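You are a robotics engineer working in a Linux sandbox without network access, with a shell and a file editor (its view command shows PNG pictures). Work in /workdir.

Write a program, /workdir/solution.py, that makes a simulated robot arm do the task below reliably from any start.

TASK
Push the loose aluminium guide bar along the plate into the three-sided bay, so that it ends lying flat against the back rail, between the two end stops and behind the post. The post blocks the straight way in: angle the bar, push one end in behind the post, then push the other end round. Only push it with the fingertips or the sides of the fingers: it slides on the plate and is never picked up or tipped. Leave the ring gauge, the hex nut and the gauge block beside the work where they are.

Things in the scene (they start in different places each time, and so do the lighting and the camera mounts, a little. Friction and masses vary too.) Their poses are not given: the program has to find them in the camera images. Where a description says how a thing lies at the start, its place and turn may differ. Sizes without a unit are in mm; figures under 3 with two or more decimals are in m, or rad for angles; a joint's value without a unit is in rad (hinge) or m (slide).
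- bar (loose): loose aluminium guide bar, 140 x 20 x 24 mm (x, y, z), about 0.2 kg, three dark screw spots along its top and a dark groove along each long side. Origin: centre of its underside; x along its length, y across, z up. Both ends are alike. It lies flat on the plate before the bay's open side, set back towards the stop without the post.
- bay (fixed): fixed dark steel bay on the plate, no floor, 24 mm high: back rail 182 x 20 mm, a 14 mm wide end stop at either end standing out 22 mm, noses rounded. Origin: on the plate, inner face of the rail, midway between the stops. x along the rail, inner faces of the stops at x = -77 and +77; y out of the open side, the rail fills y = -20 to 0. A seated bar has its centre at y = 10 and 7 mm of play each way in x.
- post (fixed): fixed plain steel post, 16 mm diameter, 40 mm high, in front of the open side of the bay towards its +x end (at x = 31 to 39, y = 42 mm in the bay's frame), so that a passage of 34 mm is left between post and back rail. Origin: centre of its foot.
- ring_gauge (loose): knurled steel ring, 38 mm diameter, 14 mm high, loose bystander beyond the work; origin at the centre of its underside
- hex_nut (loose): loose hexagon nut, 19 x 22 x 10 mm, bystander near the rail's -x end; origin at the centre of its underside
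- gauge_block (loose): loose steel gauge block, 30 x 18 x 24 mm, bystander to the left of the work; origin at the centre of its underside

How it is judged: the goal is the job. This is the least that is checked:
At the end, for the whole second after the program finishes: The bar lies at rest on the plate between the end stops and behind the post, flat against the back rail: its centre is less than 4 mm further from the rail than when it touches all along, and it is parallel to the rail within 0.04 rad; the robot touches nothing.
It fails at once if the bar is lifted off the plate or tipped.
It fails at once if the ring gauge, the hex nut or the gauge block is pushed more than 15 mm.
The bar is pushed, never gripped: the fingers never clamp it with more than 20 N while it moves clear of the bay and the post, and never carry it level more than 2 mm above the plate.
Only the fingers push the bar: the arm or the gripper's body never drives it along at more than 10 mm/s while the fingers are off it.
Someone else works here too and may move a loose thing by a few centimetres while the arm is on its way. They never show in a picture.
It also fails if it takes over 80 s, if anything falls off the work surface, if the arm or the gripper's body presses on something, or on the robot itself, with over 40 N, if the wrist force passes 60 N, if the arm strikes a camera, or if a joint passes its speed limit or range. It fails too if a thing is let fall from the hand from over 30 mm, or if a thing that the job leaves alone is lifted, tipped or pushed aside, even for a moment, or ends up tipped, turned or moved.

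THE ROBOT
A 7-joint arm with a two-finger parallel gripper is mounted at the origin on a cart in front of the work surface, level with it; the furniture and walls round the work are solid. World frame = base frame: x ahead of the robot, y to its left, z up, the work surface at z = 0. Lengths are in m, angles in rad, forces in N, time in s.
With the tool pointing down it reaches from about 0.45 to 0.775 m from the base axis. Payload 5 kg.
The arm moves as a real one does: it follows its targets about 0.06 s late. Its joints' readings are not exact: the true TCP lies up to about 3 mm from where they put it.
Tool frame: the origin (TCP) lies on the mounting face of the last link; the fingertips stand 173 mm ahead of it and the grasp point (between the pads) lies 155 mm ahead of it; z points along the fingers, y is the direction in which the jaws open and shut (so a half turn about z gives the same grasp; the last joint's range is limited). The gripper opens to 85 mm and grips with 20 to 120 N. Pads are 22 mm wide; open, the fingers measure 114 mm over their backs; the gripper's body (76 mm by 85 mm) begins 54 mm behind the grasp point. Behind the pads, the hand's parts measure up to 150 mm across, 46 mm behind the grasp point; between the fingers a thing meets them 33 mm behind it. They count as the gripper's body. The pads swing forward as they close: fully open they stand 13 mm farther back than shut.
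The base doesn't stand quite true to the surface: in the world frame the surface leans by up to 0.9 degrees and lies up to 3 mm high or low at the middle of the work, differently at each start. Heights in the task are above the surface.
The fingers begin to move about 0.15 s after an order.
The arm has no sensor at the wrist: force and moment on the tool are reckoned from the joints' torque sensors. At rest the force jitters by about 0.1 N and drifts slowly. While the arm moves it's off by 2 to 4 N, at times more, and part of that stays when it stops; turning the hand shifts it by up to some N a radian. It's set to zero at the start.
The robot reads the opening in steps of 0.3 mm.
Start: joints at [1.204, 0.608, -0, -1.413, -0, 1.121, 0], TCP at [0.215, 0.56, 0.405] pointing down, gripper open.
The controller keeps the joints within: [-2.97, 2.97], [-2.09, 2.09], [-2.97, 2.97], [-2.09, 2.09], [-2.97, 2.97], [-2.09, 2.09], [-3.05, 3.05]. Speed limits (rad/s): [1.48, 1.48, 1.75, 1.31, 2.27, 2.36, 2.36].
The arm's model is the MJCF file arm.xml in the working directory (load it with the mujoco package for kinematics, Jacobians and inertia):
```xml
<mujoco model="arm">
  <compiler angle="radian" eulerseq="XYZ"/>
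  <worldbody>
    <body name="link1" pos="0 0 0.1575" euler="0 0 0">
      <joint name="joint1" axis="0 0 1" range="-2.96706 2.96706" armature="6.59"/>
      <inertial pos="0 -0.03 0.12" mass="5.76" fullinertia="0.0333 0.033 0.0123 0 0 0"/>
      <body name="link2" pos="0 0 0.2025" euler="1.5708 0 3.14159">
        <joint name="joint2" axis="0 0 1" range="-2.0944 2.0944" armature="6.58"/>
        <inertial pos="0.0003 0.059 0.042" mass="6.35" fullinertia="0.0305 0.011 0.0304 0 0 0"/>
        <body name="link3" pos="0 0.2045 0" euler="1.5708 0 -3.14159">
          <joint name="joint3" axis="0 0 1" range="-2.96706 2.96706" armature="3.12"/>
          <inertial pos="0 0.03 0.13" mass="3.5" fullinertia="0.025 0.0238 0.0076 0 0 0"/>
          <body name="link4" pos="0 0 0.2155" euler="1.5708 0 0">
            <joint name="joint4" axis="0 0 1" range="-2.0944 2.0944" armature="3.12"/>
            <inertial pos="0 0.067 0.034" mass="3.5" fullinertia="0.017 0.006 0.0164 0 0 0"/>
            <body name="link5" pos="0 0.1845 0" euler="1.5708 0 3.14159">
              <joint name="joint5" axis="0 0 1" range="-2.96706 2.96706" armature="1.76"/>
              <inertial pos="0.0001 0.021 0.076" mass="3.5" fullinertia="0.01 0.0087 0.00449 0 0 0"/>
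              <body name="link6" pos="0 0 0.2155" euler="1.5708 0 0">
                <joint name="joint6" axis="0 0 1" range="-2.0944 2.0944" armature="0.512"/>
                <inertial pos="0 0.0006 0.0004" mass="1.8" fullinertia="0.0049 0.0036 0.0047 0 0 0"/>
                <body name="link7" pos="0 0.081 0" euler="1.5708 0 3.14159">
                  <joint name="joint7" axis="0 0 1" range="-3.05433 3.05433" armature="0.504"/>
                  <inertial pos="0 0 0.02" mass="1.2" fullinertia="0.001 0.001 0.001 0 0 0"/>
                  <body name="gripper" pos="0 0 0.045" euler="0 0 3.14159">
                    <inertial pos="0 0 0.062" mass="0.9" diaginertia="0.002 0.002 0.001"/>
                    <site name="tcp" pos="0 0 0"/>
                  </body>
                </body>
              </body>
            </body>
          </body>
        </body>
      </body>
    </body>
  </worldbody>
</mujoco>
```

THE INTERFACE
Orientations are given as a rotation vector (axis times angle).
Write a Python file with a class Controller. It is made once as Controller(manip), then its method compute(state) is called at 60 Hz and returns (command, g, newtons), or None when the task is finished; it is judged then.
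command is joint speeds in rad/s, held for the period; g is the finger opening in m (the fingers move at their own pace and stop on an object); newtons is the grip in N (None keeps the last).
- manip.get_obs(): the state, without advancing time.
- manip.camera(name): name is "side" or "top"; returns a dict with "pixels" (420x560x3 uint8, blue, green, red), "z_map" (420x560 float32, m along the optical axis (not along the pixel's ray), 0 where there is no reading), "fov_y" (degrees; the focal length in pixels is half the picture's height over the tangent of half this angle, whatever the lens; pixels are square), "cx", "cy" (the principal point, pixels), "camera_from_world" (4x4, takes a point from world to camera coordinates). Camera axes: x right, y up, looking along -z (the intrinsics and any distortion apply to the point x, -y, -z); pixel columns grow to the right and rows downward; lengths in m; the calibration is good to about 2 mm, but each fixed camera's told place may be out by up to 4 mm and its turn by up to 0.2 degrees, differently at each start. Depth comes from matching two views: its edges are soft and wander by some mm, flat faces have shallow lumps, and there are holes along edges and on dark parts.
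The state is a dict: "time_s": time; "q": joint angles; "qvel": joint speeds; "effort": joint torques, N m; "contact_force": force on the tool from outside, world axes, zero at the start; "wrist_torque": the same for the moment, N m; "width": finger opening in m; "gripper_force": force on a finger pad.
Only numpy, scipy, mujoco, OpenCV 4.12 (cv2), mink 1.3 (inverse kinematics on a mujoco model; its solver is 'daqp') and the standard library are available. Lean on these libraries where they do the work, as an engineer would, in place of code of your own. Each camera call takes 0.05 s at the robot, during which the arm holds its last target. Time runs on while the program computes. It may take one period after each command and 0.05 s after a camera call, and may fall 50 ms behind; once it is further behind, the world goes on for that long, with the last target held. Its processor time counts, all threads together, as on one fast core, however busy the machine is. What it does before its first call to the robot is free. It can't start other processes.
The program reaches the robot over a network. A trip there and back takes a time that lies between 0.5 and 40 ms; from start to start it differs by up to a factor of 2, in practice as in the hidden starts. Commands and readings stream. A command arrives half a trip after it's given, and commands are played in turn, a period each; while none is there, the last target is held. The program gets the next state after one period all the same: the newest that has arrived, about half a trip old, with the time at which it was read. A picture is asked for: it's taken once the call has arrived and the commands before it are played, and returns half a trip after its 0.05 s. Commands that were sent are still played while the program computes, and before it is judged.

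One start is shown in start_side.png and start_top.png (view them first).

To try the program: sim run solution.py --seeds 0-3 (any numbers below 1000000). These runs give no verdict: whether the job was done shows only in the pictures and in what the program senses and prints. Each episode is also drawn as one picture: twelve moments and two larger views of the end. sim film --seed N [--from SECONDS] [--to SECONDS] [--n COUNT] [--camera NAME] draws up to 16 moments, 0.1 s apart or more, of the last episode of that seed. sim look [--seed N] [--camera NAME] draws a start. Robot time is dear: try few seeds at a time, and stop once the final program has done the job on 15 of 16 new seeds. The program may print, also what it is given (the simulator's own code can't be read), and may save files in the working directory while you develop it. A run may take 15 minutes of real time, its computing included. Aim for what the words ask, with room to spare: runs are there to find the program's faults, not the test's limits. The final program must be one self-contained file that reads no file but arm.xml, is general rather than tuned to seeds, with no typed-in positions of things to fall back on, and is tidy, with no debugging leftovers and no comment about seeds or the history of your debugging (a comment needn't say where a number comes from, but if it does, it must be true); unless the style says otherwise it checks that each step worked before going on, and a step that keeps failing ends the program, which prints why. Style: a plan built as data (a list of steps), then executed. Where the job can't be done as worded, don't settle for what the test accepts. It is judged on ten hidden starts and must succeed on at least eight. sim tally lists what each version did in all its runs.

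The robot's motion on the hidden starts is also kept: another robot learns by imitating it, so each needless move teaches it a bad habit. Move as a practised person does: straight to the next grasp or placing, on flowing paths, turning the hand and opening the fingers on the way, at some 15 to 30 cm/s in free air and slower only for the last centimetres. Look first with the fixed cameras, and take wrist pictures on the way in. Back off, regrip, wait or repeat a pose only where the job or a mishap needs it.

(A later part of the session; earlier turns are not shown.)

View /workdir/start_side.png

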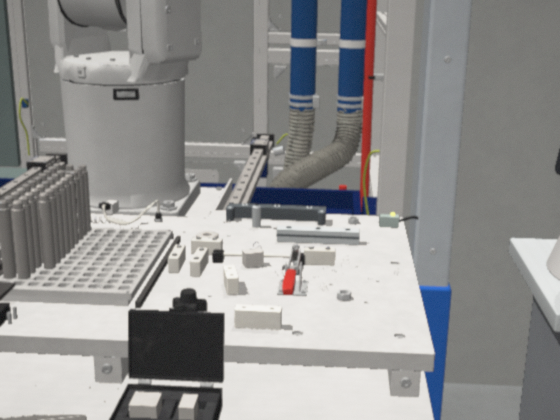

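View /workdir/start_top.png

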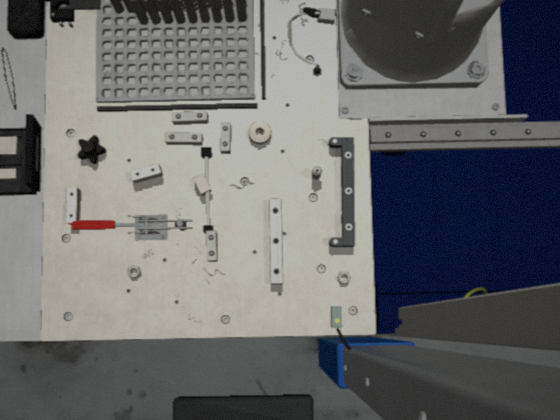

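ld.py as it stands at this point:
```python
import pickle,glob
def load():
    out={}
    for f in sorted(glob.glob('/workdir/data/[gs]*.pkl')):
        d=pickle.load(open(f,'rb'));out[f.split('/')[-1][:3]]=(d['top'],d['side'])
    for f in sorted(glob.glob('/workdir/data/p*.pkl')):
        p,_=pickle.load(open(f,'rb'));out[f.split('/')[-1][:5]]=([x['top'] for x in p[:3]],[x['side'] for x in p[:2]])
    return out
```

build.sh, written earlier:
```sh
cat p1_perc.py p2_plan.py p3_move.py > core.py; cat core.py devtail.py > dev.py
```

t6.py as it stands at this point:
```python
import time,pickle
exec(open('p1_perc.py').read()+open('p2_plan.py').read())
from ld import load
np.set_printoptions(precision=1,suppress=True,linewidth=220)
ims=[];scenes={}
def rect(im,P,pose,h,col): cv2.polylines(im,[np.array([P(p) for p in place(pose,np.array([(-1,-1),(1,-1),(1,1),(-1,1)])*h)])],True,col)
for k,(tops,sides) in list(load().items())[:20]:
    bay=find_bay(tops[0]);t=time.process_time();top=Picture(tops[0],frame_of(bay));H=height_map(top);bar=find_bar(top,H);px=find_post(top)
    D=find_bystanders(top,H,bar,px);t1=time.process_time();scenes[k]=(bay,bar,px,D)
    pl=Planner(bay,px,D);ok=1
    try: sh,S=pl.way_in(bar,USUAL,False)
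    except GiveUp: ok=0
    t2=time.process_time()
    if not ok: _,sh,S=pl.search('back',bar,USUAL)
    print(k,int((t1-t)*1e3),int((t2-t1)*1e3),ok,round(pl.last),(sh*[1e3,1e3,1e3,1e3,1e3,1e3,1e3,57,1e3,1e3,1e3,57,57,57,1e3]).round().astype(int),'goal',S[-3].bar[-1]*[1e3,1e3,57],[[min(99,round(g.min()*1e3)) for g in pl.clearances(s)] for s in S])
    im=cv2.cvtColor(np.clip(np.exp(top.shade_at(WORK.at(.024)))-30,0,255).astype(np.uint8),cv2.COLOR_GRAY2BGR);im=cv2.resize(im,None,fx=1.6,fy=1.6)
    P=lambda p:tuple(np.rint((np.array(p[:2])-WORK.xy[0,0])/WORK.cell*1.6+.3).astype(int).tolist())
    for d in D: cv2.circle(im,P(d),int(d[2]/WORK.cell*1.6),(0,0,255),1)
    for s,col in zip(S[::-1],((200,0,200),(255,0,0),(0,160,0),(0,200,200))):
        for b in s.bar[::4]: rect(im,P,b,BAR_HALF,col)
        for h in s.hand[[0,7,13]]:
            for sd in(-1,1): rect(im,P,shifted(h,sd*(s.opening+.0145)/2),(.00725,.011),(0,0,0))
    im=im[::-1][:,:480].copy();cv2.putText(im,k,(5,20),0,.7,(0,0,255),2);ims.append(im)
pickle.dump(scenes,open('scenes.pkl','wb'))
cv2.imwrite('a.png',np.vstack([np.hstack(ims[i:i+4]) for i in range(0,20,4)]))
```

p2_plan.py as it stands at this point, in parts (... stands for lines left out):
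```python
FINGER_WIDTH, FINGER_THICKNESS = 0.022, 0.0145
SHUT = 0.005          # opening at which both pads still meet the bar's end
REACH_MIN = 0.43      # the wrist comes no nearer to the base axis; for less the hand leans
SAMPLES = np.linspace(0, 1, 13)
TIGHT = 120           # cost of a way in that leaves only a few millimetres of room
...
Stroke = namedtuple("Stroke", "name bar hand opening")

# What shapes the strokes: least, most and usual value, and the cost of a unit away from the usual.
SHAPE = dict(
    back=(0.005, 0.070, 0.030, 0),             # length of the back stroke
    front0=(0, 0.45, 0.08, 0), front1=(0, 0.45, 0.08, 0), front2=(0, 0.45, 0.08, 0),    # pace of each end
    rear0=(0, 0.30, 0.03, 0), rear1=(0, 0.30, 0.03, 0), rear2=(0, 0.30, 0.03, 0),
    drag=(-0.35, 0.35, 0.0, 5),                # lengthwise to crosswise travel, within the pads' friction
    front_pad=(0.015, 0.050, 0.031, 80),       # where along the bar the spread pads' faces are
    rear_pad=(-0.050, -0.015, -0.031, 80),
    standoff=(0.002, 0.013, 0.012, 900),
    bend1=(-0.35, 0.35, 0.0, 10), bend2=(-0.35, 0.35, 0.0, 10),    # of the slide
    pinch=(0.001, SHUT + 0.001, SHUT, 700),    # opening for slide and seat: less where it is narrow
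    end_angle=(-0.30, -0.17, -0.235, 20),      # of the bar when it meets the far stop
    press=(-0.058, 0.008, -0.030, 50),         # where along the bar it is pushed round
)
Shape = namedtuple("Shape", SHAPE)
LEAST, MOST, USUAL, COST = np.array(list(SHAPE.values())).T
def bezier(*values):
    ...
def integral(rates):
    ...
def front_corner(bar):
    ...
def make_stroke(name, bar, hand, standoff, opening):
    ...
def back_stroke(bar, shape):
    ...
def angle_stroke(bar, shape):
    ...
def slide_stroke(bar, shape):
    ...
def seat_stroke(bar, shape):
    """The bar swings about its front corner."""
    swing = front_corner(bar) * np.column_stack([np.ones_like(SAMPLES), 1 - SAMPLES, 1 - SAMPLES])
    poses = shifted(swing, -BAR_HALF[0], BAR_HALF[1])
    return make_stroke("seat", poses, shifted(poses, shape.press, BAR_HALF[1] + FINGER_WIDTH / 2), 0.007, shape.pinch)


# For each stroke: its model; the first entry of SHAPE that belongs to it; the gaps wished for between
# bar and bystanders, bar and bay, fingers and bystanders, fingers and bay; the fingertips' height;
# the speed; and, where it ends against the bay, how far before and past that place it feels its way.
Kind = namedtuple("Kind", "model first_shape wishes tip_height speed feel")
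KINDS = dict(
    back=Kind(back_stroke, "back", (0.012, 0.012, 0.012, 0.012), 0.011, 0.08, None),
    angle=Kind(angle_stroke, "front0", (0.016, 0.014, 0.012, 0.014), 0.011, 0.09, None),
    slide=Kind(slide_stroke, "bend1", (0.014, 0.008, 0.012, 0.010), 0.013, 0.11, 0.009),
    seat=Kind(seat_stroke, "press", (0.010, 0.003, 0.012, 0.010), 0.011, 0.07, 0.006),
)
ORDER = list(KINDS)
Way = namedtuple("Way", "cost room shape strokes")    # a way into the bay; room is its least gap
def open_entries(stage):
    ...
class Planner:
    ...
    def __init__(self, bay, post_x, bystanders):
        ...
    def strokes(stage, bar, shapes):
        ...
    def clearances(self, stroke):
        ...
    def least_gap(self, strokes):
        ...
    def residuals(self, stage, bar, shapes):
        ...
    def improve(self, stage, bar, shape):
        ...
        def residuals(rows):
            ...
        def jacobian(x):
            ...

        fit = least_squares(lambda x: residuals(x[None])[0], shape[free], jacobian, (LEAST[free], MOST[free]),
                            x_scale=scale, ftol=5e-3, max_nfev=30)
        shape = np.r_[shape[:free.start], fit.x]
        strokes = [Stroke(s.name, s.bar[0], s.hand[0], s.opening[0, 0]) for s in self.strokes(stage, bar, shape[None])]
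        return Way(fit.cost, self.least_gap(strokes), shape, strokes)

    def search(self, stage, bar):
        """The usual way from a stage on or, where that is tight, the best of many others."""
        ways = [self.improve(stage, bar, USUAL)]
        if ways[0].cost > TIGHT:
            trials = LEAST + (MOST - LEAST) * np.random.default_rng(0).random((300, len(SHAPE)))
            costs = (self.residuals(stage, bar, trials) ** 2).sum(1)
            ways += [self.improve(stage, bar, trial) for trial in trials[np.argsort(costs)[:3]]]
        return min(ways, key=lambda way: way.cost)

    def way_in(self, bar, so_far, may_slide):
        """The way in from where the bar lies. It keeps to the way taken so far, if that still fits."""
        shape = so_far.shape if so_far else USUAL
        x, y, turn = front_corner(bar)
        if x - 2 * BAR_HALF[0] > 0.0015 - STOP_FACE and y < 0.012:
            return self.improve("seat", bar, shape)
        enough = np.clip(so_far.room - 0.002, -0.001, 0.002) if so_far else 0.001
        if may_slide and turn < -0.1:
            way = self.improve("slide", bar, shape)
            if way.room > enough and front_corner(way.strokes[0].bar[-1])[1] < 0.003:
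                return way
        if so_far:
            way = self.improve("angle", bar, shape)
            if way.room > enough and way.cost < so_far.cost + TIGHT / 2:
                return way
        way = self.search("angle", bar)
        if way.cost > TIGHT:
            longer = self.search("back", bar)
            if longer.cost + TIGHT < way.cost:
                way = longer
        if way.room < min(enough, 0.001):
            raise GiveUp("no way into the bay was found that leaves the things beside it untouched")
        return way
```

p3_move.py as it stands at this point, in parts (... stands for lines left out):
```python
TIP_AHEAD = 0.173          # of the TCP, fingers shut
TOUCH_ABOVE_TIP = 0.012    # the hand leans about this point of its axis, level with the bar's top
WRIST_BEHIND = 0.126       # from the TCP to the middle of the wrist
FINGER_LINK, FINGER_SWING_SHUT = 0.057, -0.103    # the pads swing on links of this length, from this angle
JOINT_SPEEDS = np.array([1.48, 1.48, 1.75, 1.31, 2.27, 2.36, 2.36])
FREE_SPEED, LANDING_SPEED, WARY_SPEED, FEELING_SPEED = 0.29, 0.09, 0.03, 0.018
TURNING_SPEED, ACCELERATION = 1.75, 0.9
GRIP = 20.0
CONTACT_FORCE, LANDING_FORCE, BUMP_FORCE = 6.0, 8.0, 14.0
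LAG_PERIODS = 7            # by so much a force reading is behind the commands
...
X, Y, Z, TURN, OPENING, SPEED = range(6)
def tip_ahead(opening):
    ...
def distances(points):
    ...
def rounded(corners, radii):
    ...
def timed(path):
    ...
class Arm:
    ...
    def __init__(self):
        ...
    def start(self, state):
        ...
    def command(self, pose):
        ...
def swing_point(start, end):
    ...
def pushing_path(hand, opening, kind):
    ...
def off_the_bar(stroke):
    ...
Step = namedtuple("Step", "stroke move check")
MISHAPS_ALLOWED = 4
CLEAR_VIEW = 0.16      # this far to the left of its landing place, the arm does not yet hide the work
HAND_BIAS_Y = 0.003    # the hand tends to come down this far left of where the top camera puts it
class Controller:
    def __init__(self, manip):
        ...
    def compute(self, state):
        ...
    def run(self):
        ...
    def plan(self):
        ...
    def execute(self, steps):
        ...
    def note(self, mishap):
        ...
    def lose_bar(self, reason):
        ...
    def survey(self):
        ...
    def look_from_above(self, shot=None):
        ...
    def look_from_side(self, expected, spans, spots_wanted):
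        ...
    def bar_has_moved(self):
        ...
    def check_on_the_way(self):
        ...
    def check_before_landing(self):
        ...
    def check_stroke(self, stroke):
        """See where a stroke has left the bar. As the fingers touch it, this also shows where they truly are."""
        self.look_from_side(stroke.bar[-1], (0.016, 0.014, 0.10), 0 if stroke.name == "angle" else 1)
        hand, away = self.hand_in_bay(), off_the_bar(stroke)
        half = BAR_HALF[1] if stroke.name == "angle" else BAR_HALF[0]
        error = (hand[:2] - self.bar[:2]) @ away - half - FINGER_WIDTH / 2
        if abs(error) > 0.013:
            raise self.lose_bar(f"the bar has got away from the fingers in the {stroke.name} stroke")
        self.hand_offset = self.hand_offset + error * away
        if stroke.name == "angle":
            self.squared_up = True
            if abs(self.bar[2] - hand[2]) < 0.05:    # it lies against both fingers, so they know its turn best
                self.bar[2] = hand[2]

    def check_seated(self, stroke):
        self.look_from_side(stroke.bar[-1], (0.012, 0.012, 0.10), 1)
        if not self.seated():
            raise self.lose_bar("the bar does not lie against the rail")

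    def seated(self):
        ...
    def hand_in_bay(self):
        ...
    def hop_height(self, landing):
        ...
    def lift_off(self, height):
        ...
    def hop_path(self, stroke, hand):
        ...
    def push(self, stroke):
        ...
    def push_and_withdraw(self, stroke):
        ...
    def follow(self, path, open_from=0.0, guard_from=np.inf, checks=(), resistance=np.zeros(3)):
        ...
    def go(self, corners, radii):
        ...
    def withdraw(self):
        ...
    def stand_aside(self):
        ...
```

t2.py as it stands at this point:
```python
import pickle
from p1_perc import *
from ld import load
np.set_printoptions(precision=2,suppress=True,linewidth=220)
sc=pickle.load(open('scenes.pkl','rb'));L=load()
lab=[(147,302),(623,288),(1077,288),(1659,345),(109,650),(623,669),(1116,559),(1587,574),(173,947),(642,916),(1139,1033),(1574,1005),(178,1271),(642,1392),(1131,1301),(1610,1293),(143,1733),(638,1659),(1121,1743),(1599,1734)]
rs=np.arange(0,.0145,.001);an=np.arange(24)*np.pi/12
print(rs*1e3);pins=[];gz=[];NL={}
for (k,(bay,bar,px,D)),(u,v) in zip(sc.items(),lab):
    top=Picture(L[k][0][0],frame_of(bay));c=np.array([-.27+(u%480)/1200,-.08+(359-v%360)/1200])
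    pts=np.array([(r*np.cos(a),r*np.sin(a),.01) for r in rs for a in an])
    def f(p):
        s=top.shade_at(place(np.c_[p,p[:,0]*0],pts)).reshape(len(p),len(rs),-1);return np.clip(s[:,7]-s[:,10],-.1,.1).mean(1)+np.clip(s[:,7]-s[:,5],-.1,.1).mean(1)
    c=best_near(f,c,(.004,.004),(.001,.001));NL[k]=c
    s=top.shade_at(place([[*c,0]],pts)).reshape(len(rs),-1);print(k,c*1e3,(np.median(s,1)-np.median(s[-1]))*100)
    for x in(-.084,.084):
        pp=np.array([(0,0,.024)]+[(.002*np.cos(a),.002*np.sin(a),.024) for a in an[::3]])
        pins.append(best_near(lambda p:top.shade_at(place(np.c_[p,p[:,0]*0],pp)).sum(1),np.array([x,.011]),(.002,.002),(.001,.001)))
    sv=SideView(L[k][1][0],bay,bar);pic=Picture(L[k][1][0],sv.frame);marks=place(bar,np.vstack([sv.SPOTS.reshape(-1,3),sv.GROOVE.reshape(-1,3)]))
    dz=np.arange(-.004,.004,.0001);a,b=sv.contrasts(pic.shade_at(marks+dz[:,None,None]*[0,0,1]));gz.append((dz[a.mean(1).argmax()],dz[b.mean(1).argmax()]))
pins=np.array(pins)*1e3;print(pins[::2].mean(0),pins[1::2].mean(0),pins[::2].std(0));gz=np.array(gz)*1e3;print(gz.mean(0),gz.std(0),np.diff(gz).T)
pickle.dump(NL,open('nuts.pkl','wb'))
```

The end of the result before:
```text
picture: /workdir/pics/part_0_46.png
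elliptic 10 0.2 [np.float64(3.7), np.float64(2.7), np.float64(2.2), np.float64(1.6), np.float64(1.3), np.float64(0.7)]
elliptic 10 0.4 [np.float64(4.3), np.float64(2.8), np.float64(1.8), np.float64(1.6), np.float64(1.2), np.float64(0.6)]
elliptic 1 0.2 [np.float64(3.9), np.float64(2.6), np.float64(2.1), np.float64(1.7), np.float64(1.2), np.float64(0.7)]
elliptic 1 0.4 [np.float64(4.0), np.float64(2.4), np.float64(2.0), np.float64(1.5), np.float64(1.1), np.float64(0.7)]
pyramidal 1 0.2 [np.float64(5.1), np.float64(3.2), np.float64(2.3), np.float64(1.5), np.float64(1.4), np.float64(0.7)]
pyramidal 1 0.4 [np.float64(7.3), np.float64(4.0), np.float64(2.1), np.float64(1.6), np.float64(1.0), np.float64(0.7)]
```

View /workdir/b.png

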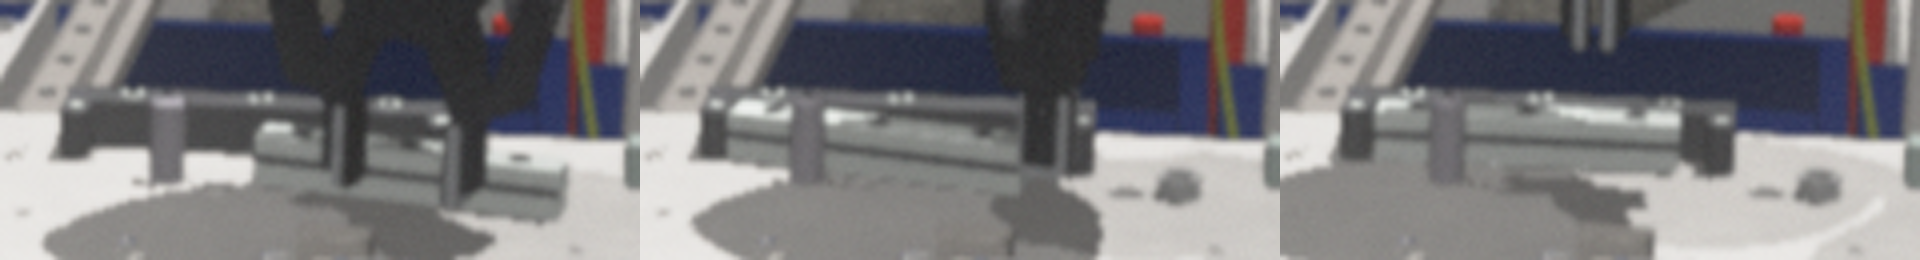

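```bash
cd /workdir; python - <<'E'
def sub(s,a,b):
    assert a in s,a
    return s.replace(a,b)
s=open('p2_plan.py').read()
s=sub(s,"""    front_pad=(0.015, 0.050, 0.031, 80),       # where along the bar the spread pads' faces are
    rear_pad=(-0.050, -0.015, -0.031, 80),""","""    front_pad=(0.025, 0.050, 0.034, 150),      # where along the bar the spread pads' faces are;
    rear_pad=(-0.050, -0.018, -0.028, 80),     # the front one needs leverage to turn it""")
open('p2_plan.py','w').write(s)
s=open('p3_move.py').read()
a=s.index("        hand, away = self.hand_in_bay(), off_the_bar(stroke)");b=s.index("    def check_seated")
s=s[:a]+'''        hand = self.hand_in_bay()
        if stroke.name == "angle" and abs(self.bar[2] - hand[2]) < 0.05:
            self.bar[2] = hand[2]    # it lies against both fingers, so they know its turn best
        fingers = place(hand, [(side * (stroke.opening + FINGER_THICKNESS) / 2, 0) for side in (-1, 1)])
        error = gaps(self.bar, *BAR_HALF, np.column_stack([fingers, np.full(2, FINGER_WIDTH / 2)])).min()
        if abs(error) > 0.012:
            raise self.lose_bar(f"the bar has got away from the fingers in the {stroke.name} stroke")
        self.hand_offset = self.hand_offset + error * off_the_bar(stroke)
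        self.squared_up |= stroke.name == "angle"

'''+s[b:]
open('p3_move.py','w').write(s)
E
sh build.sh; cat > t8.py <<'E'
import time
from core import *
from ld import load
np.set_printoptions(precision=1,suppress=True,linewidth=220)
for k,(tops,sides) in list(load().items())[:20]:
    bay=find_bay(tops[0]);top=Picture(tops[0],frame_of(bay));H=height_map(top);bar=find_bar(top,H);px=find_post(top)
    pl=Planner(bay,px,find_bystanders(top,H,bar,px));t=time.process_time()
    try: w=pl.way_in(bar,None,False)
    except GiveUp: print(k,'none');continue
    print(k,int((time.process_time()-t)*1e3),round(w.cost),(w.shape[7:11]*1e3).round(),[[min(99,round(g.min()*1e3)) for g in pl.clearances(s)] for s in w.strokes])
E
OMP_NUM_THREADS=1 python t8.py; cat core.py
```

```text
g0_ 191 29 [ -1.  34. -28.   8.] [[28, 20, 5, 42], [76, 4, 73, 9], [77, 5, 47, 28]]
g1_ 81 6 [-28.  34. -28.  12.] [[66, 14, 31, 34], [61, 4, 61, 9], [74, 5, 69, 30]]
g2_ 123 7 [-58.  34. -28.  12.] [[47, 22, 21, 49], [69, 4, 78, 9], [70, 5, 59, 31]]
g3_ 115 33 [ 36.  37. -28.   8.] [[37, 15, 5, 35], [76, 4, 69, 8], [87, 5, 83, 27]]
g4_ 138 11 [-19.  29. -28.  12.] [[28, 14, 12, 34], [45, 4, 24, 8], [93, 5, 69, 27]]
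g5_ 569 8 [-10.  34. -28.  12.] [[69, 21, 29, 42], [70, 4, 61, 9], [86, 5, 92, 29]]
s12 114 18 [287.  34. -29.  12.] [[16, 31, 36, 51], [15, 4, 11, 9], [58, 5, 85, 28]]
s13 896 405 [207.  50. -18.  12.] [[30, 79, 23, 46], [14, 16, 15, 34], [4, 5, 1, 2], [9, 7, 12, 12]]
s15 542 75 [331.  25. -18.   9.] [[22, 73, 14, 58], [13, 18, 4, 41], [14, 4, 13, 9], [49, 5, 72, 29]]
s17 none
s20 69 10 [-69.  34. -28.  12.] [[58, 21, 26, 46], [67, 4, 58, 9], [91, 5, 99, 29]]
s25 72 14 [-53.  34. -28.  12.] [[58, 17, 73, 45], [67, 4, 67, 8], [84, 5, 91, 27]]
s28 883 240 [306.  34. -28.   8.] [[11, 22, 5, 42], [9, 2, 3, 16], [48, 3, 67, 26]]
s31 401 30 [ -9.  34. -28.  12.] [[34, 86, 27, 62], [16, 13, 24, 39], [12, 6, 11, 6], [15, 6, 10, 7]]
s36 98 8 [ -7.  34. -28.  12.] [[18, 24, 32, 51], [15, 4, 12, 9], [50, 5, 72, 30]]
s46 69 28 [ -1.  25. -28.   8.] [[16, 28, 5, 51], [15, 5, 11, 9], [53, 6, 74, 32]]
s52 89 7 [ 41.  34. -28.  12.] [[52, 14, 20, 35], [58, 4, 50, 9], [76, 5, 83, 30]]
s57 101 9 [ 14.  34. -28.  12.] [[17, 22, 19, 46], [14, 4, 12, 9], [59, 5, 82, 28]]
p1063 58 9 [-78.  34. -28.  12.] [[67, 22, 29, 48], [82, 4, 70, 9], [83, 5, 85, 29]]
p1064 32 12 [ -6.  34. -28.  12.] [[57, 20, 33, 40], [56, 4, 48, 7], [63, 5, 93, 26]]
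"""Push the guide bar into its bay, behind the post, in three strokes.

1. angle: two spread fingers push the bar's long side until it points in between stop and post.
2. slide: the shut fingers push its rear end until the front end meets the far stop.
3. seat:  the shut fingers push the rear end round until the bar lies against the rail.
Where something stands in the way, a "back" stroke along the bar's length first makes room.

The top camera finds the bay, the bar and whatever stands in the way. The arm hides the work from
it while pushing, so each stroke is checked with the side camera. Poses are (x, y, turn) in the
bay's frame unless they are said to be in the world's; lengths are in m.
"""
from collections import namedtuple

import cv2
import mink
import mujoco
import numpy as np
from scipy.integrate import cumulative_trapezoid
from scipy.interpolate import make_interp_spline
from scipy.ndimage import gaussian_filter1d, uniform_filter1d
from scipy.optimize import least_squares
from scipy.spatial import cKDTree
from scipy.spatial.transform import Rotation

cv2.setNumThreads(1)

DT = 1 / 60

# The work.
BAR_HALF = np.array([0.070, 0.010])
BAR_HEIGHT = 0.024    # the bay is as high
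SPOT_PITCH, SPOT_HEIGHT, GROOVE_HEIGHT = 0.050, 0.0245, 0.013    # markings of the bar
SCREW_PITCH, PIN_Y = 0.060, 0.012    # markings of the bay
STOP_FACE, STOP_X, STOP_RADIUS, NOSE_Y = 0.077, 0.084, 0.007, 0.015
POST_X_RANGE, POST_Y, POST_RADIUS, POST_HEIGHT = (0.031, 0.039), 0.042, 0.008, 0.040
BLOCK_HALF, BLOCK_HEIGHT = np.array([0.015, 0.009]), 0.024
# Round bystanders: outer radius, height, and the radii at which bore, face and rim show from above.
NUT = dict(radius=0.011, height=0.010, bore=0.0045, face=0.0073, rim=0.0100)
RING = dict(radius=0.019, height=0.014, bore=0.0065, face=0.0130, rim=0.0188)


class Trouble(Exception):
    """A step did not work; the job may be planned anew."""


class GiveUp(Exception):
    """The job cannot be done."""


# ---------------------------------------------------------------- geometry

def place(pose, points):
    """Carry points (m, 2 or 3) from the frames of poses (..., 3) to their parent: (..., m, 2 or 3)."""
    pose, points = np.asarray(pose)[..., None, :], np.asarray(points, float)
    c, s = np.cos(pose[..., 2]), np.sin(pose[..., 2])
    x = pose[..., 0] + c * points[..., 0] - s * points[..., 1]
    y = pose[..., 1] + s * points[..., 0] + c * points[..., 1]
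    if points.shape[-1] == 2:
        return np.stack([x, y], -1)
    return np.stack([x, y, np.broadcast_to(points[..., 2], x.shape)], -1)


def shifted(pose, dx=0.0, dy=0.0, turn=0.0):
    """The poses moved along their own axes, then turned."""
    x, y, a = np.moveaxis(np.asarray(pose), -1, 0)
    c, s = np.cos(a), np.sin(a)
    return np.stack(np.broadcast_arrays(x + c * dx - s * dy, y + s * dx + c * dy, a + turn), -1)


def gaps(pose, half_x, half_y, discs):
    """Signed gaps (..., n) between rectangles at poses (..., 3) and n discs (x, y, radius, ...)."""
    dx, dy = discs[:, 0] - pose[..., :1], discs[:, 1] - pose[..., 1:2]
    c, s = np.cos(pose[..., 2:]), np.sin(pose[..., 2:])
    u, v = abs(c * dx + s * dy) - half_x, abs(c * dy - s * dx) - half_y
    outside = np.sqrt(np.maximum(u, 0) ** 2 + np.maximum(v, 0) ** 2)
    return outside + np.minimum(np.maximum(u, v), 0) - discs[:, 2]


def frame_of(pose):
    """The 4x4 transform of a pose on the plate."""
    frame = np.eye(4)
    frame[:3, :3] = Rotation.from_euler("z", pose[2]).as_matrix()
    frame[:2, 3] = pose[:2]
    return frame


def lattice(*axes):
    """All combinations of the axes' values, one in each row."""
    return np.stack(np.meshgrid(*axes, indexing="ij"), -1).reshape(-1, len(axes))


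def best_near(score, centre, spans, steps):
    """Maximise a vectorised score on a grid round the centre, then on ever finer grids."""
    trials = centre + lattice(*[np.arange(-a, a + b / 2, b) for a, b in zip(spans, steps)])
    for shrink in (2, 4, 8, 16):
        best = trials[np.argmax(score(trials))]
        trials = best + lattice(*[np.arange(-2, 3) * b / shrink for b in steps])
    return trials[np.argmax(score(trials))]


# ---------------------------------------------------------------- pictures

class Picture:
    """A camera shot, sampled at 3-D points of a given frame."""

    def __init__(self, shot, frame):
        self.shot = shot
        # Differences of log brightness are contrasts, whatever the light.
        self.shade = np.log(cv2.cvtColor(shot["pixels"], cv2.COLOR_BGR2GRAY).astype(np.float32) + 30)
        focal = self.shade.shape[0] / 2 / np.tan(np.radians(shot["fov_y"]) / 2)
        lens = np.array([[focal, 0, -shot["cx"]], [0, -focal, -shot["cy"]], [0, 0, -1]])
        self.projection = lens @ (shot["camera_from_world"] @ frame)[:3]
        self.camera_height = np.linalg.inv(shot["camera_from_world"])[2, 3]

    def project(self, points):
        """Pixel column, pixel row and depth of points (rows, columns, 3)."""
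        u, v, depth = cv2.split(cv2.transform(points.astype(np.float32), self.projection))
        return u / depth, v / depth, depth

    def shade_at(self, points):
        u, v, _ = self.project(points.reshape(len(points), -1, 3))
        values = cv2.remap(self.shade, u, v, cv2.INTER_CUBIC, borderMode=cv2.BORDER_REPLICATE)
        return values.reshape(points.shape[:-1])

    def height_at(self, points):
        """Height of what the depth map shows in the direction of the points; NaN in its holes."""
        u, v, depth = self.project(points)
        seen = cv2.remap(self.shot["z_map"], u, v, cv2.INTER_NEAREST)
        height = self.camera_height + (points[..., 2] - self.camera_height) * seen / depth
        return np.where(seen > 0, height, np.nan).astype(np.float32)


class Grid:
    """A level raster of points, for looking at the plate from straight above."""

    def __init__(self, x_range, y_range, cell):
        self.cell = cell
        self.xy = np.stack(np.meshgrid(np.arange(*x_range, cell), np.arange(*y_range, cell)), -1).astype(np.float32)

    def at(self, height):
        return np.dstack([self.xy, np.full(self.xy.shape[:2], height, np.float32)])

    def blur(self, image, sigma):
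        return cv2.GaussianBlur(image, None, sigma / self.cell)

    def read(self, image, points):
        """Values of an image on this grid at points (n, m, 2)."""
        cells = ((points - self.xy[0, 0]) / self.cell).astype(np.float32)
        return cv2.remap(image, cells, None, cv2.INTER_CUBIC, borderMode=cv2.BORDER_REPLICATE)

    def peaks(self, image, least):
        return self.xy[(image > least) & (image == cv2.dilate(image, np.ones((7, 7))))].astype(float)

    def rows_of_three(self, image, least, pitch):
        """Poses of all rows of three peaks a pitch apart, each once either way round."""
        peaks = self.peaks(image, least)
        if len(peaks) < 3:
            return np.empty((0, 3))
        first, last = np.nonzero(abs(np.linalg.norm(peaks[:, None] - peaks, axis=-1) - 2 * pitch) < 0.006)
        middle, along = (peaks[first] + peaks[last]) / 2, peaks[last] - peaks[first]
        poses = np.column_stack([middle, np.arctan2(along[:, 1], along[:, 0])])
        return poses[cKDTree(peaks).query(middle)[0] < 0.004]

    def fit_row(self, image, pose, pitch):
        """Fit a row of three to the peaks of the image, to a fraction of a cell."""
        row = [(-pitch, 0), (0, 0), (pitch, 0)]
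        return best_near(lambda poses: self.read(image, place(poses, row)).sum(1),
                         pose, (0.002, 0.002, 0.02), (0.001, 0.001, 0.01))


REACH = Grid((0.28, 0.80), (-0.40, 0.40), 0.0015)    # in the world, where the arm can work
WORK = Grid((-0.27, 0.16), (-0.08, 0.22), 0.00125)   # round the bay


def find_bay(shot):
    """World pose of the bay: three bright screws on a dark rail, and a bright pin on each dark stop."""
    shade = Picture(shot, np.eye(4)).shade_at(REACH.at(BAR_HEIGHT))
    shade = np.exp(shade - np.percentile(shade[::4, ::4], 80))    # as a share of the plate's brightness
    bright = REACH.blur(shade - cv2.morphologyEx(shade, cv2.MORPH_OPEN, np.ones((9, 9))), 0.004)
    rows = REACH.rows_of_three(bright, 0.06, SCREW_PITCH)
    if len(rows):
        bays = shifted(rows, dy=0.010)
        marks = [(-STOP_X, PIN_Y), (STOP_X, PIN_Y), (-SCREW_PITCH, -0.010), (0, -0.010), (SCREW_PITCH, -0.010)]
        steel = [(-STOP_X, 0.002), (STOP_X, 0.002)] + [(side * x, y) for side in (-1, 1) for y in (-0.014, -0.006)
                                                       for x in (0.012, 0.024, 0.036, 0.048, 0.072, 0.084)]
        plate = [(x, 0.06) for x in np.linspace(-0.09, 0.09, 9)]
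        darkness = np.median(REACH.read(shade, place(bays, plate)), 1) - REACH.read(shade, place(bays, steel)).max(1)
        score = np.minimum(3 * REACH.read(bright, place(bays, marks)).min(1), darkness)
        if score.max() > 0.12:
            return shifted(REACH.fit_row(bright, rows[score.argmax()], SCREW_PITCH), dy=0.010)
    raise Trouble("the bay is not to be seen")


def find_post(top):
    """The post's x, from the dark dot in the middle of its top."""
    around = [(0.0045 * np.cos(a), 0.0045 * np.sin(a), POST_HEIGHT) for a in np.arange(8) * np.pi / 4]
    poses = lattice(np.linspace(*POST_X_RANGE, 17), [POST_Y], [0.0])
    shade = top.shade_at(place(poses, [(0, 0, POST_HEIGHT)] + around))
    return poses[np.argmax(shade[:, 1:].mean(1) - shade[:, 0]), 0]


def height_map(top):
    """Heights above the plate on the WORK grid; NaN where the arm hides it or nothing is read."""
    height = top.height_at(WORK.at(BAR_HEIGHT))
    arm = cv2.dilate((height > 0.10).astype(np.uint8), np.ones((19, 19))) > 0
    known = np.isfinite(height) & ~arm
    terms, z = WORK.at(1.0)[::4, ::4][known[::4, ::4]], height[::4, ::4][known[::4, ::4]]
    plane = np.array([0, 0, np.median(z)])
    for band in (0.010, 0.007, 0.006):
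        on_plate = abs(terms @ plane - z) < band
        plane = np.linalg.lstsq(terms[on_plate], z[on_plate], rcond=None)[0]
    above = np.where(known, np.maximum(height - WORK.at(1.0) @ plane, -0.01), 0).astype(np.float32)
    weight = WORK.blur(known.astype(np.float32), 0.002)
    return np.where(arm | (weight < 0.1), np.nan, WORK.blur(above, 0.002) / np.maximum(weight, 0.1))


def find_bar(top, heights):
    """Pose of the bar: three dark spots on a ridge as high as the bar."""
    shade = top.shade_at(WORK.at(BAR_HEIGHT))
    dark = WORK.blur(cv2.morphologyEx(shade, cv2.MORPH_CLOSE, np.ones((11, 11))) - shade, 0.002)
    rows = WORK.rows_of_three(dark, 0.2, SPOT_PITCH)
    rows = rows[abs(rows[:, 2]) <= np.pi / 2]
    if len(rows):
        spots = WORK.read(dark, place(rows, [(x * SPOT_PITCH, 0) for x in (-1, 0, 1)])).min(1)
        ridge = WORK.read(np.nan_to_num(heights), place(rows, [(x, 0) for x in np.linspace(-0.05, 0.05, 9)]))
        score = spots * (abs(np.median(ridge, 1) - BAR_HEIGHT) < 0.014)
        if score.max() > 0:
            return WORK.fit_row(dark, rows[score.argmax()], SPOT_PITCH)
    raise Trouble("the bar is not to be seen")


def roundness(top, kind):
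    """How much each cell of the WORK grid looks like the middle of a nut or a ring. These are too low
    for the depth map, but their rim is darker than the plate at both ends of every diameter."""
    pad, angles = 20, np.arange(10) * np.pi / 10
    shade = top.shade_at(WORK.at(kind["height"]))
    padded, (rows, columns) = np.pad(shade, pad, "edge"), shade.shape

    def at(radius, angle):
        row, column = (pad + round(radius * f(angle) / WORK.cell) for f in (np.sin, np.cos))
        return padded[row:row + rows, column:column + columns]

    score = np.zeros_like(shade)
    for angle in angles:
        ends = (angle, angle + np.pi)
        score += np.minimum(*[at(kind["rim"] + 0.0035, a) - at(kind["rim"], a) for a in ends]).clip(0, 0.12)
        score += 0.15 * np.add(*[(at(kind["face"], a) - at(kind["bore"], a)).clip(-0.1, 0.15) for a in ends])
    return score / len(angles)


def footprint(pose, half_x, half_y):
    """Mask of a rectangle on the WORK grid."""
    corners = place(pose, np.array([(-1, -1), (1, -1), (1, 1), (-1, 1)]) * (half_x, half_y))
    mask = np.zeros(WORK.xy.shape[:2], np.uint8)
    return cv2.fillConvexPoly(mask, np.rint((corners - WORK.xy[0, 0]) / WORK.cell).astype(np.int32), 1) > 0


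def fit_block(top, centre):
    """Pose of the gauge block from the outline of its top, which is truer than the depth map."""
    a, b = BLOCK_HALF
    edges = [((t * a, side * b), (0, side)) for side in (-1, 1) for t in np.linspace(-0.85, 0.85, 9)]
    edges += [((side * a, t * b), (side, 0)) for side in (-1, 1) for t in np.linspace(-0.75, 0.75, 5)]
    points = np.array([(*np.add(spot, np.multiply(normal, d)), BLOCK_HEIGHT)
                       for d in (-0.0025, 0.001) for spot, normal in edges])

    def score(poses):
        inside, outside = np.split(top.shade_at(place(poses, points)), 2, axis=1)
        return np.clip(inside - outside, -0.02, 0.1).mean(1) - 0.5 * inside.std(1)

    return best_near(score, np.r_[centre, 0], (0.0075, 0.0075, np.pi / 2), (0.0015, 0.0015, 0.12))


def block_discs(pose):
    """Discs that fill the gauge block out to its corners."""
    a, b = BLOCK_HALF
    spots = [(x, 0, b) for x in (b - a, 0, a - b)]
    spots += [(i * (a - 0.002), j * (b - 0.002), 0.002) for i in (-1, 1) for j in (-1, 1)]
< truncated lines 298-705 >
...dius) / 0.005) / (ahead + WRIST_BEHIND))
        upright = Rotation.from_euler("xz", (np.pi, pose[TURN] + np.pi / 2))
        turned = (Rotation.from_rotvec(lean * np.array([-np.sin(bearing), np.cos(bearing), 0])) * upright).as_matrix()
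        dip = abs(turned[2, 0]) * FINGER_WIDTH / 2 + abs(turned[2, 1]) * pose[OPENING] / 2
        touch = pose[:3] + (0, 0, dip - TOUCH_ABOVE_TIP * turned[2, 2])
        self.hand_task.set_target(mink.SE3.from_rotation_and_translation(
            mink.SO3.from_matrix(turned), touch - ahead * turned[:, 2]))
        # The elbow trails behind as the arm swings to the work, away from the uprights on its right.
        self.elbow_task.set_target(np.array([0, 0, 0.33 * (bearing - self.first_bearing), 0, 0, 0, 0]))
        speeds = mink.solve_ik(self.target, [self.hand_task, self.elbow_task], DT, "daqp", 1e-6, limits=self.limits)
        self.target.integrate_inplace(speeds, DT)
        self.pose = pose[:SPEED].copy()
        return speeds, self.opening, GRIP


def swing_point(start, end):
    """A corner between two places that bends the way round the robot's base instead of across it."""
    middle = (start + end) / 2
    radius = 1.03 * (np.hypot(*start[:2]) + np.hypot(*end[:2])) / 2
    return np.r_[middle[:2] * radius / np.hypot(*middle[:2]), middle[Z]]


def pushing_path(hand, opening, kind):
    """The path through the hand's poses (x, y, z, turn) on the bar; it runs on where it feels its way."""
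    along, feel = distances(hand), kind.feel or 0
    moving = np.r_[True, np.diff(along) > 1e-6]
    ahead = np.linspace(0, along[-1] + feel, int((along[-1] + feel) / 0.001) + 2)[1:]
    speed = np.where(ahead > along[-1] - feel, FEELING_SPEED, kind.speed)
    poses = make_interp_spline(along[moving], hand[moving], k=1)(ahead)
    return np.column_stack([poses, np.full(len(ahead), opening), speed])


def off_the_bar(stroke):
    """Unit vector from the bar to the fingers at the end of a stroke."""
    normal = np.array([-np.sin(stroke.hand[-1, 2]), np.cos(stroke.hand[-1, 2])])
    return normal * np.sign((stroke.hand[-1, :2] - stroke.bar[-1, :2]) @ normal)


# ---------------------------------------------------------------- the job

Step = namedtuple("Step", "stroke move check")
MISHAPS_ALLOWED = 4
CLEAR_VIEW = 0.16      # this far to the left of its landing place, the arm does not yet hide the work
HAND_BIAS_Y = 0.003    # the hand tends to come down this far left of where the top camera puts it


class Controller:
    def __init__(self, manip):
        self.manip = manip
        self.arm = Arm()
        self.side = None
        self.bar = None                # None while it is not known where it lies
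        self.bystanders = np.empty((0, 4))
        self.way = None
        self.way_out = np.zeros(3)     # the move that takes the fingers off the bar
        self.squared_up = False        # whether a push has shown how the hand lies across the bar
        self.landing_shifts = [0.005, -0.009]
        self.mishaps = 0
        self.program = self.run()

    def compute(self, state):
        self.state = state
        return next(self.program, None)

    def run(self):
        self.arm.start(self.state)
        try:
            while True:
                try:
                    if self.side is None:
                        self.survey()
                    elif self.bar is None:
                        yield from self.stand_aside()
                        self.look_from_above()
                    yield from self.execute(self.plan())
                    x, y, turn = self.bar
                    print(f"done: the bar is seen {1000 * (y - BAR_HALF[1]):.1f} mm off the rail, "
                          f"{1000 * x:.1f} mm off the middle and turned by {turn:.3f} rad")
                    return
                except Trouble as trouble:
                    self.note(trouble)
        except GiveUp as reason:
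            print(f"stopped: {reason}")
            yield from self.withdraw()

    def plan(self):
        """The list of steps from where the bar now lies."""
        if self.seated():
            return []
        self.way = self.planner.way_in(self.bar, self.way, self.squared_up)
        *strokes, seat = self.way.strokes
        return [Step(stroke, self.push, self.check_stroke) for stroke in strokes] + [
            Step(seat, self.push_and_withdraw, self.check_seated)]

    def execute(self, steps):
        """Do and check each step, then fit the remaining ones to where it has left the bar."""
        while steps:
            stroke, move, check = steps[0]
            yield from move(stroke)
            check(stroke)
            steps = self.plan()
            if steps and ORDER.index(steps[0].stroke.name) <= ORDER.index(stroke.name):
                self.note(f"the {stroke.name} stroke did not take the bar far enough")

    def note(self, mishap):
        print(f"{self.state['time_s']:.1f} s: {mishap}")
        self.mishaps += 1
        if self.mishaps > MISHAPS_ALLOWED:
            raise GiveUp(f"too many mishaps, the last being that {mishap}")

    def lose_bar(self, reason):
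        self.bar = None
        return Trouble(reason)

    # ---- looking and checking

    def survey(self):
        top, side = self.manip.camera("top"), self.manip.camera("side")
        self.bay = find_bay(top)
        self.post_x = find_post(Picture(top, frame_of(self.bay)))
        self.look_from_above(top)
        self.side = SideView(side, self.bay, self.bar)
        # What to add to a place in the bay's frame to get the hand there. Each push improves it.
        self.hand_offset = np.array([self.side.x_disagreement / 2, -HAND_BIAS_Y])

    def look_from_above(self, shot=None):
        top = Picture(shot or self.manip.camera("top"), frame_of(self.bay))
        heights = height_map(top)
        self.bar = None
        self.bar = find_bar(top, heights)
        seen, known = find_bystanders(top, heights, self.bar, self.post_x), self.bystanders
        if len(known):
            hidden = np.isnan(WORK.read(heights, known[None, :, :2])[0])
            missed = (known[:, 3] < BAR_HEIGHT) & ~np.isin(known[:, 3], seen[:, 3])
            seen = np.vstack([seen, known[hidden | missed]])
        self.bystanders = seen
        self.planner = Planner(self.bay, self.post_x, seen)

    def look_from_side(self, expected, spans, spots_wanted):
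        self.bar = None
        self.bar = self.side.track(self.manip.camera("side"), expected, spans, spots_wanted)

    def bar_has_moved(self):
        return (abs(self.bar - self.way.strokes[0].bar[0]) > (0.004, 0.004, 0.045)).any()

    def check_on_the_way(self):
        """The last clear view from above: does the plan still fit what is there?"""
        self.look_from_above()
        if self.bar_has_moved():
            self.way = None
            raise Trouble("the bar has been moved")
        if self.planner.least_gap(self.way.strokes) < min(self.way.room - 0.004, 0.002):
            self.way = None
            raise Trouble("something has been put in the way")

    def check_before_landing(self):
        self.look_from_side(self.way.strokes[0].bar[0], (0.056, 0.008, 0.06), 2)
        if self.bar_has_moved():
            raise self.lose_bar("the bar has been moved")

    def check_stroke(self, stroke):
        """See where a stroke has left the bar. As the fingers touch it, this also shows where they truly are."""
        self.look_from_side(stroke.bar[-1], (0.016, 0.014, 0.10), 0 if stroke.name == "angle" else 1)
        hand = self.hand_in_bay()
        if stroke.name == "angle" and abs(self.bar[2] - hand[2]) < 0.05:
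            self.bar[2] = hand[2]    # it lies against both fingers, so they know its turn best
        fingers = place(hand, [(side * (stroke.opening + FINGER_THICKNESS) / 2, 0) for side in (-1, 1)])
        error = gaps(self.bar, *BAR_HALF, np.column_stack([fingers, np.full(2, FINGER_WIDTH / 2)])).min()
        if abs(error) > 0.012:
            raise self.lose_bar(f"the bar has got away from the fingers in the {stroke.name} stroke")
        self.hand_offset = self.hand_offset + error * off_the_bar(stroke)
        self.squared_up |= stroke.name == "angle"

    def check_seated(self, stroke):
        self.look_from_side(stroke.bar[-1], (0.012, 0.012, 0.10), 1)
        if not self.seated():
            raise self.lose_bar("the bar does not lie against the rail")

    def seated(self):
        x, y, turn = self.bar
        return abs(x) < STOP_FACE - BAR_HALF[0] + 0.002 and y < BAR_HALF[1] + 0.0028 and abs(turn) < 0.03

    # ---- moving

    def hand_in_bay(self):
        x, y = place((0, 0, -self.bay[2]), [self.arm.pose[:2] - self.bay[:2]])[0] - self.hand_offset
        return np.array([x, y, self.arm.pose[TURN] - self.bay[2]])

    def hop_height(self, landing):
        """Height for the fingertips that clears all that stands between here and a place in the bay's frame."""
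        things = np.vstack([self.planner.fixed, self.bystanders])
        way = np.linspace(self.hand_in_bay()[:2], landing, 40)
        near = cKDTree(way).query(things[:, :2])[0] < things[:, 2] + 0.035
        return things[near, 3].max(initial=BAR_HEIGHT) + 0.022

    def lift_off(self, height):
        """First corners of a path, and their radii: off the bar and up, unless the hand is up already."""
        here, way_out = self.arm.pose[:3], self.way_out
        self.way_out = np.zeros(3)
        if here[Z] > height - 0.012:
            return [here], []
        above = np.r_[(here + way_out)[:2], height]
        return ([here, here + way_out, above], [0.008, 0.018]) if way_out.any() else ([here, above], [0.018])

    def hop_path(self, stroke, hand):
        """The path over everything to the start of a stroke, and the indices of its rows that are aloft."""
        height = self.hop_height(stroke.hand[0, :2])
        corners, radii = self.lift_off(height)
        arriving = not radii
        above = np.r_[hand[0, :2], height + (0.030 if arriving else 0)]
        if np.linalg.norm(above - corners[-1]) > 0.3:
            corners, radii = corners + [swing_point(corners[-1], above)], radii + [np.inf]
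        points = rounded(corners + [above, hand[0, :3], hand[1, :3]], radii + [0.06 if arriving else 0.018, 0.008])

        # The hand turns, and the fingers open or shut, while they are above the bar.
        aloft = np.flatnonzero(points[:, Z] > BAR_HEIGHT + 0.008)
        share = np.interp(np.arange(len(points)), aloft[[0, -1]], (0, 1))[:, None]
        before, after = self.arm.pose[TURN:], np.r_[hand[0, TURN], stroke.opening]
        turning = before + (after - before) * share ** 2 * (3 - 2 * share)
        landing = np.arange(len(points)) > aloft[-1]
        speed = np.where(landing, LANDING_SPEED, FREE_SPEED)
        if not self.squared_up:    # slowly past the bar's top, in case the fingers meet it
            speed[landing & (abs(points[:, Z] - BAR_HEIGHT) < 0.0055)] = WARY_SPEED
        return np.column_stack([points, turning, speed]), aloft

    def push(self, stroke):
        """Go over to the bar and push it through a stroke, in one movement."""
        kind = KINDS[stroke.name]
        hand = np.column_stack([place(self.bay, stroke.hand[:, :2] + self.hand_offset),
                                np.full(len(stroke.hand), kind.tip_height), stroke.hand[:, 2] + self.bay[2]])
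        hop, aloft = self.hop_path(stroke, hand)
        path = np.vstack([hop, pushing_path(hand[1:], stroke.opening, kind)])
        marks = distances(path)

        checks = []
        if hop[0, Y] > hand[0, Y] + CLEAR_VIEW + 0.05:
            checks.append((marks[np.argmax(hop[:, Y] < hand[0, Y] + CLEAR_VIEW)], self.check_on_the_way))
        if hop[0, Z] > 0.055:
            checks.append((marks[np.flatnonzero(hop[:, Z] > 0.055)[-1]], self.check_before_landing))

        away = np.r_[place((0, 0, self.bay[2]), [off_the_bar(stroke)])[0], 0]
        stopped = yield from self.follow(path, marks[aloft[0]], marks[aloft[-1]], checks, away)
        if stopped is not None and self.arm.pose[Z] > kind.tip_height + 0.003:
            if self.landing_shifts:
                standoff = stroke.hand[0, :2] - stroke.hand[1, :2]
                self.hand_offset = self.hand_offset + self.landing_shifts.pop(0) * standoff / np.linalg.norm(standoff)
            raise self.lose_bar("the fingers came down on something")
        self.way_out = 0.007 * away
        if stopped is not None and (not kind.feel or stopped < marks[-1] - 2 * kind.feel - 0.004):
            raise self.lose_bar(f"the {stroke.name} stroke was blocked")
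        if stopped is None and kind.feel:    # the bay was not felt: the hand falls short
            self.hand_offset = self.hand_offset - kind.feel * off_the_bar(stroke)

    def push_and_withdraw(self, stroke):
        yield from self.push(stroke)
        yield from self.withdraw()

    def follow(self, path, open_from=0.0, guard_from=np.inf, checks=(), resistance=np.zeros(3)):
        """Run along a path, making the checks at their distances. If the fingers bump into something,
        or feel the expected resistance, ease off and return how far they got."""
        rows, reached = timed(path)
        checks, forces = list(checks), []
        for i, (row, distance) in enumerate(zip(rows, reached)):
            if checks and distance >= checks[0][0]:
                checks.pop(0)[1]()
            if distance >= open_from:
                self.arm.opening = path[-1, OPENING]
            yield self.arm.command(row)
            forces.append(np.array(self.state["contact_force"]))
            if distance < guard_from:
                forces = forces[-12:]
                continue
            # The reading drifts while the arm moves, so only what is new in it counts.
            extra = forces[-1] - np.median(forces[-40:], axis=0)
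            felt = row[SPEED] <= FEELING_SPEED and extra @ resistance > CONTACT_FORCE
            if felt or extra[Z] > LANDING_FORCE or np.linalg.norm(extra) > BUMP_FORCE:
                contact = max(i - LAG_PERIODS, 0)
                for share in (0.4, 0.8, 1.0):
                    yield self.arm.command(row + share * (rows[contact] - row))
                return reached[contact]
        for _ in range(3):
            yield self.arm.command(rows[-1])
        return None

    def go(self, corners, radii):
        points = rounded(corners, radii)
        rest = np.tile(np.r_[self.arm.pose[TURN:], FREE_SPEED], (len(points), 1))
        yield from self.follow(np.column_stack([points, rest]))

    def withdraw(self):
        corners, radii = self.lift_off(0.065)
        if radii:
            yield from self.go(corners, radii[:-1])

    def stand_aside(self):
        """Clear the top camera's view of the work."""
        corners, radii = self.lift_off(0.085)
        x, y = place(self.bay, [(-0.06, 0.16 + CLEAR_VIEW)])[0]
        if corners[-1][Y] < y - 0.01:
            yield from self.go(corners + [(max(x, REACH_MIN), y, 0.11)], radii)
```

```bash
cd /workdir; python - <<'E'
def sub(s,a,b):
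    assert a in s,a
    return s.replace(a,b)
s=open('p2_plan.py').read()
a=s.index("    def search(self");b=s.index("    def way_in")
s=s[:a]+'''    def search(self, stage, bar):
        """The best way with an even push or, where that is tight, the best of many others."""
        def improved(trials, count):
            costs = (self.residuals(stage, bar, trials) ** 2).sum(1)
            return [self.improve(stage, bar, trial) for trial in trials[np.argsort(costs)[:count]]]

        paces = lattice(np.linspace(0.01, 0.13, 9), np.linspace(0.003, 0.07, 6))
        even = np.tile(USUAL, (len(paces), 1))
        even[:, Shape._fields.index("front0"):Shape._fields.index("drag")] = np.repeat(paces, 3, axis=1)
        ways = improved(even, 1)
        if ways[0].cost > TIGHT:
            spread = np.random.default_rng(0).random((300, len(SHAPE)))
            ways += improved((LEAST + (MOST - LEAST) * spread + ways[0].shape) / 2, 3)
        return min(ways, key=lambda way: way.cost)

'''+s[b:]
s=sub(s,"0.013, 0.11, 0.009)","0.013, 0.11, 0.010)")
open('p2_plan.py','w').write(s)
E
sh build.sh; OMP_NUM_THREADS=1 python t8.py; cat > t9.py <<'E'
import time,pickle
from core import *
np.set_printoptions(precision=0,suppress=True,linewidth=220)
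sc=pickle.load(open('scenes.pkl','rb'));rng=np.random.default_rng(1);n=0;R=[]
keys=[k for k in sc if k not in('s13','s17','s31')]
while n<150:
    k=rng.choice(keys);bay,bar,px,D=sc[k];a=rng.uniform(0,7);r=rng.uniform(.02,.04);b=bar+[r*np.cos(a),r*np.sin(a),rng.uniform(-.2,.2)]
    pl=Planner(bay,px,D)
    if gaps(b,*BAR_HALF,np.vstack([pl.loose,pl.fixed])).min()<.008: continue
    n+=1;t=time.process_time()
    try: w=pl.way_in(b,None,False);R.append((len(w.strokes),w.cost,time.process_time()-t))
    except GiveUp: R.append((0,0,0));print('none',k,b*[1e3,1e3,57],round(gaps(b,*BAR_HALF,pl.loose).min()*1e3))
    else:
        if w.cost>120: print('tight',k,b*[1e3,1e3,57],round(w.cost),[[min(99,round(g.min()*1e3)) for g in pl.clearances(s)] for s in w.strokes])
R=np.array(R);print(np.bincount(R[:,0].astype(int)),np.percentile(R[:,2]*1e3,[50,90,100]))
E
OMP_NUM_THREADS=1 python t9.py
```

```text
g0_ 149 29 [-13.  34. -28.   8.] [[28, 21, 5, 43], [76, 4, 75, 9], [77, 5, 47, 28]]
g1_ 71 6 [-19.  34. -28.  12.] [[66, 20, 31, 40], [67, 4, 66, 9], [74, 5, 69, 30]]
g2_ 95 7 [-53.  34. -28.  12.] [[47, 21, 21, 48], [69, 4, 77, 9], [70, 5, 59, 31]]
g3_ 216 27 [ 35.  50. -28.   9.] [[37, 21, 7, 43], [82, 4, 74, 8], [87, 5, 83, 27]]
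g4_ 72 11 [-12.  31. -28.  11.] [[27, 21, 11, 41], [38, 4, 15, 7], [93, 5, 69, 26]]
g5_ 70 8 [-10.  34. -28.  12.] [[69, 21, 29, 41], [70, 4, 61, 9], [86, 5, 92, 29]]
s12 137 18 [204.  34. -28.  12.] [[16, 31, 36, 51], [14, 4, 10, 8], [58, 5, 85, 28]]
s13 1873 402 [ 58.  50. -18.  12.] [[30, 79, 23, 46], [15, 19, 17, 36], [4, 5, 1, 2], [9, 7, 12, 11]]
s15 759 75 [342.  25. -18.   9.] [[22, 73, 14, 58], [12, 18, 4, 40], [13, 4, 13, 9], [49, 5, 72, 29]]
s17 none
s20 86 10 [-68.  34. -28.  12.] [[58, 18, 26, 46], [64, 4, 55, 9], [91, 5, 99, 29]]
s25 96 14 [-78.  34. -28.  12.] [[59, 16, 73, 45], [67, 4, 66, 7], [84, 5, 90, 26]]
s28 1578 199 [-221.   34.  -28.    8.] [[17, 31, 5, 53], [9, 1, 4, 17], [48, 3, 67, 27]]
s31 784 30 [  4.  34. -28.  12.] [[34, 86, 27, 62], [16, 13, 24, 39], [12, 6, 11, 6], [15, 6, 10, 7]]
s36 182 8 [ -6.  34. -28.  12.] [[18, 24, 32, 51], [15, 4, 12, 9], [50, 5, 72, 30]]
s46 141 30 [ 35.  28. -28.   8.] [[16, 29, 5, 53], [15, 5, 11, 10], [53, 5, 73, 32]]
s52 94 7 [ -0.  34. -28.  12.] [[51, 21, 20, 41], [67, 4, 59, 9], [76, 5, 83, 30]]
s57 162 9 [-20.  34. -28.  12.] [[17, 23, 19, 46], [14, 4, 12, 9], [59, 5, 82, 28]]
p1063 89 9 [-66.  34. -28.  12.] [[67, 20, 29, 48], [82, 4, 69, 9], [83, 5, 85, 29]]
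p1064 208 12 [ -2.  34. -28.  12.] [[57, 21, 33, 41], [56, 4, 49, 7], [63, 5, 93, 26]]
tight s28 [-94.  93. -14.] 190 [[8, 37, 26, 57], [10, 2, 4, 17], [48, 3, 67, 27]]
tight s28 [-50.  91.  -7.] 226 [[14, 13, 17, 34], [8, 2, 3, 16], [48, 3, 67, 27]]
tight s28 [-77. 140. -12.] 421 [[9, 78, 3, 54], [14, 40, 5, 63], [8, 2, 4, 15], [48, 3, 67, 27]]
none s28 [-101.  108.    4.] 26
tight s28 [-41. 119. -11.] 209 [[16, 14, 12, 34], [9, 2, 4, 17], [48, 3, 67, 27]]
tight s28 [-28. 121.   1.] 261 [[14, 7, 15, 32], [9, 1, 4, 18], [48, 2, 67, 27]]
tight s28 [-41. 127. -14.] 202 [[15, 20, 12, 40], [9, 2, 4, 17], [48, 3, 67, 27]]
none s46 [-40.  84.  22.] 17
tight s15 [-64. 123.   9.] 154 [[16, 18, 1, 28], [14, 4, 12, 9], [49, 5, 72, 29]]
none g0_ [-73. 132.   9.] 12
none s28 [-90. 101.   3.] 20
none g0_ [-67. 129.  19.] 9
[  5   0   0 139   6] [ 141.  212. 2135.]
```

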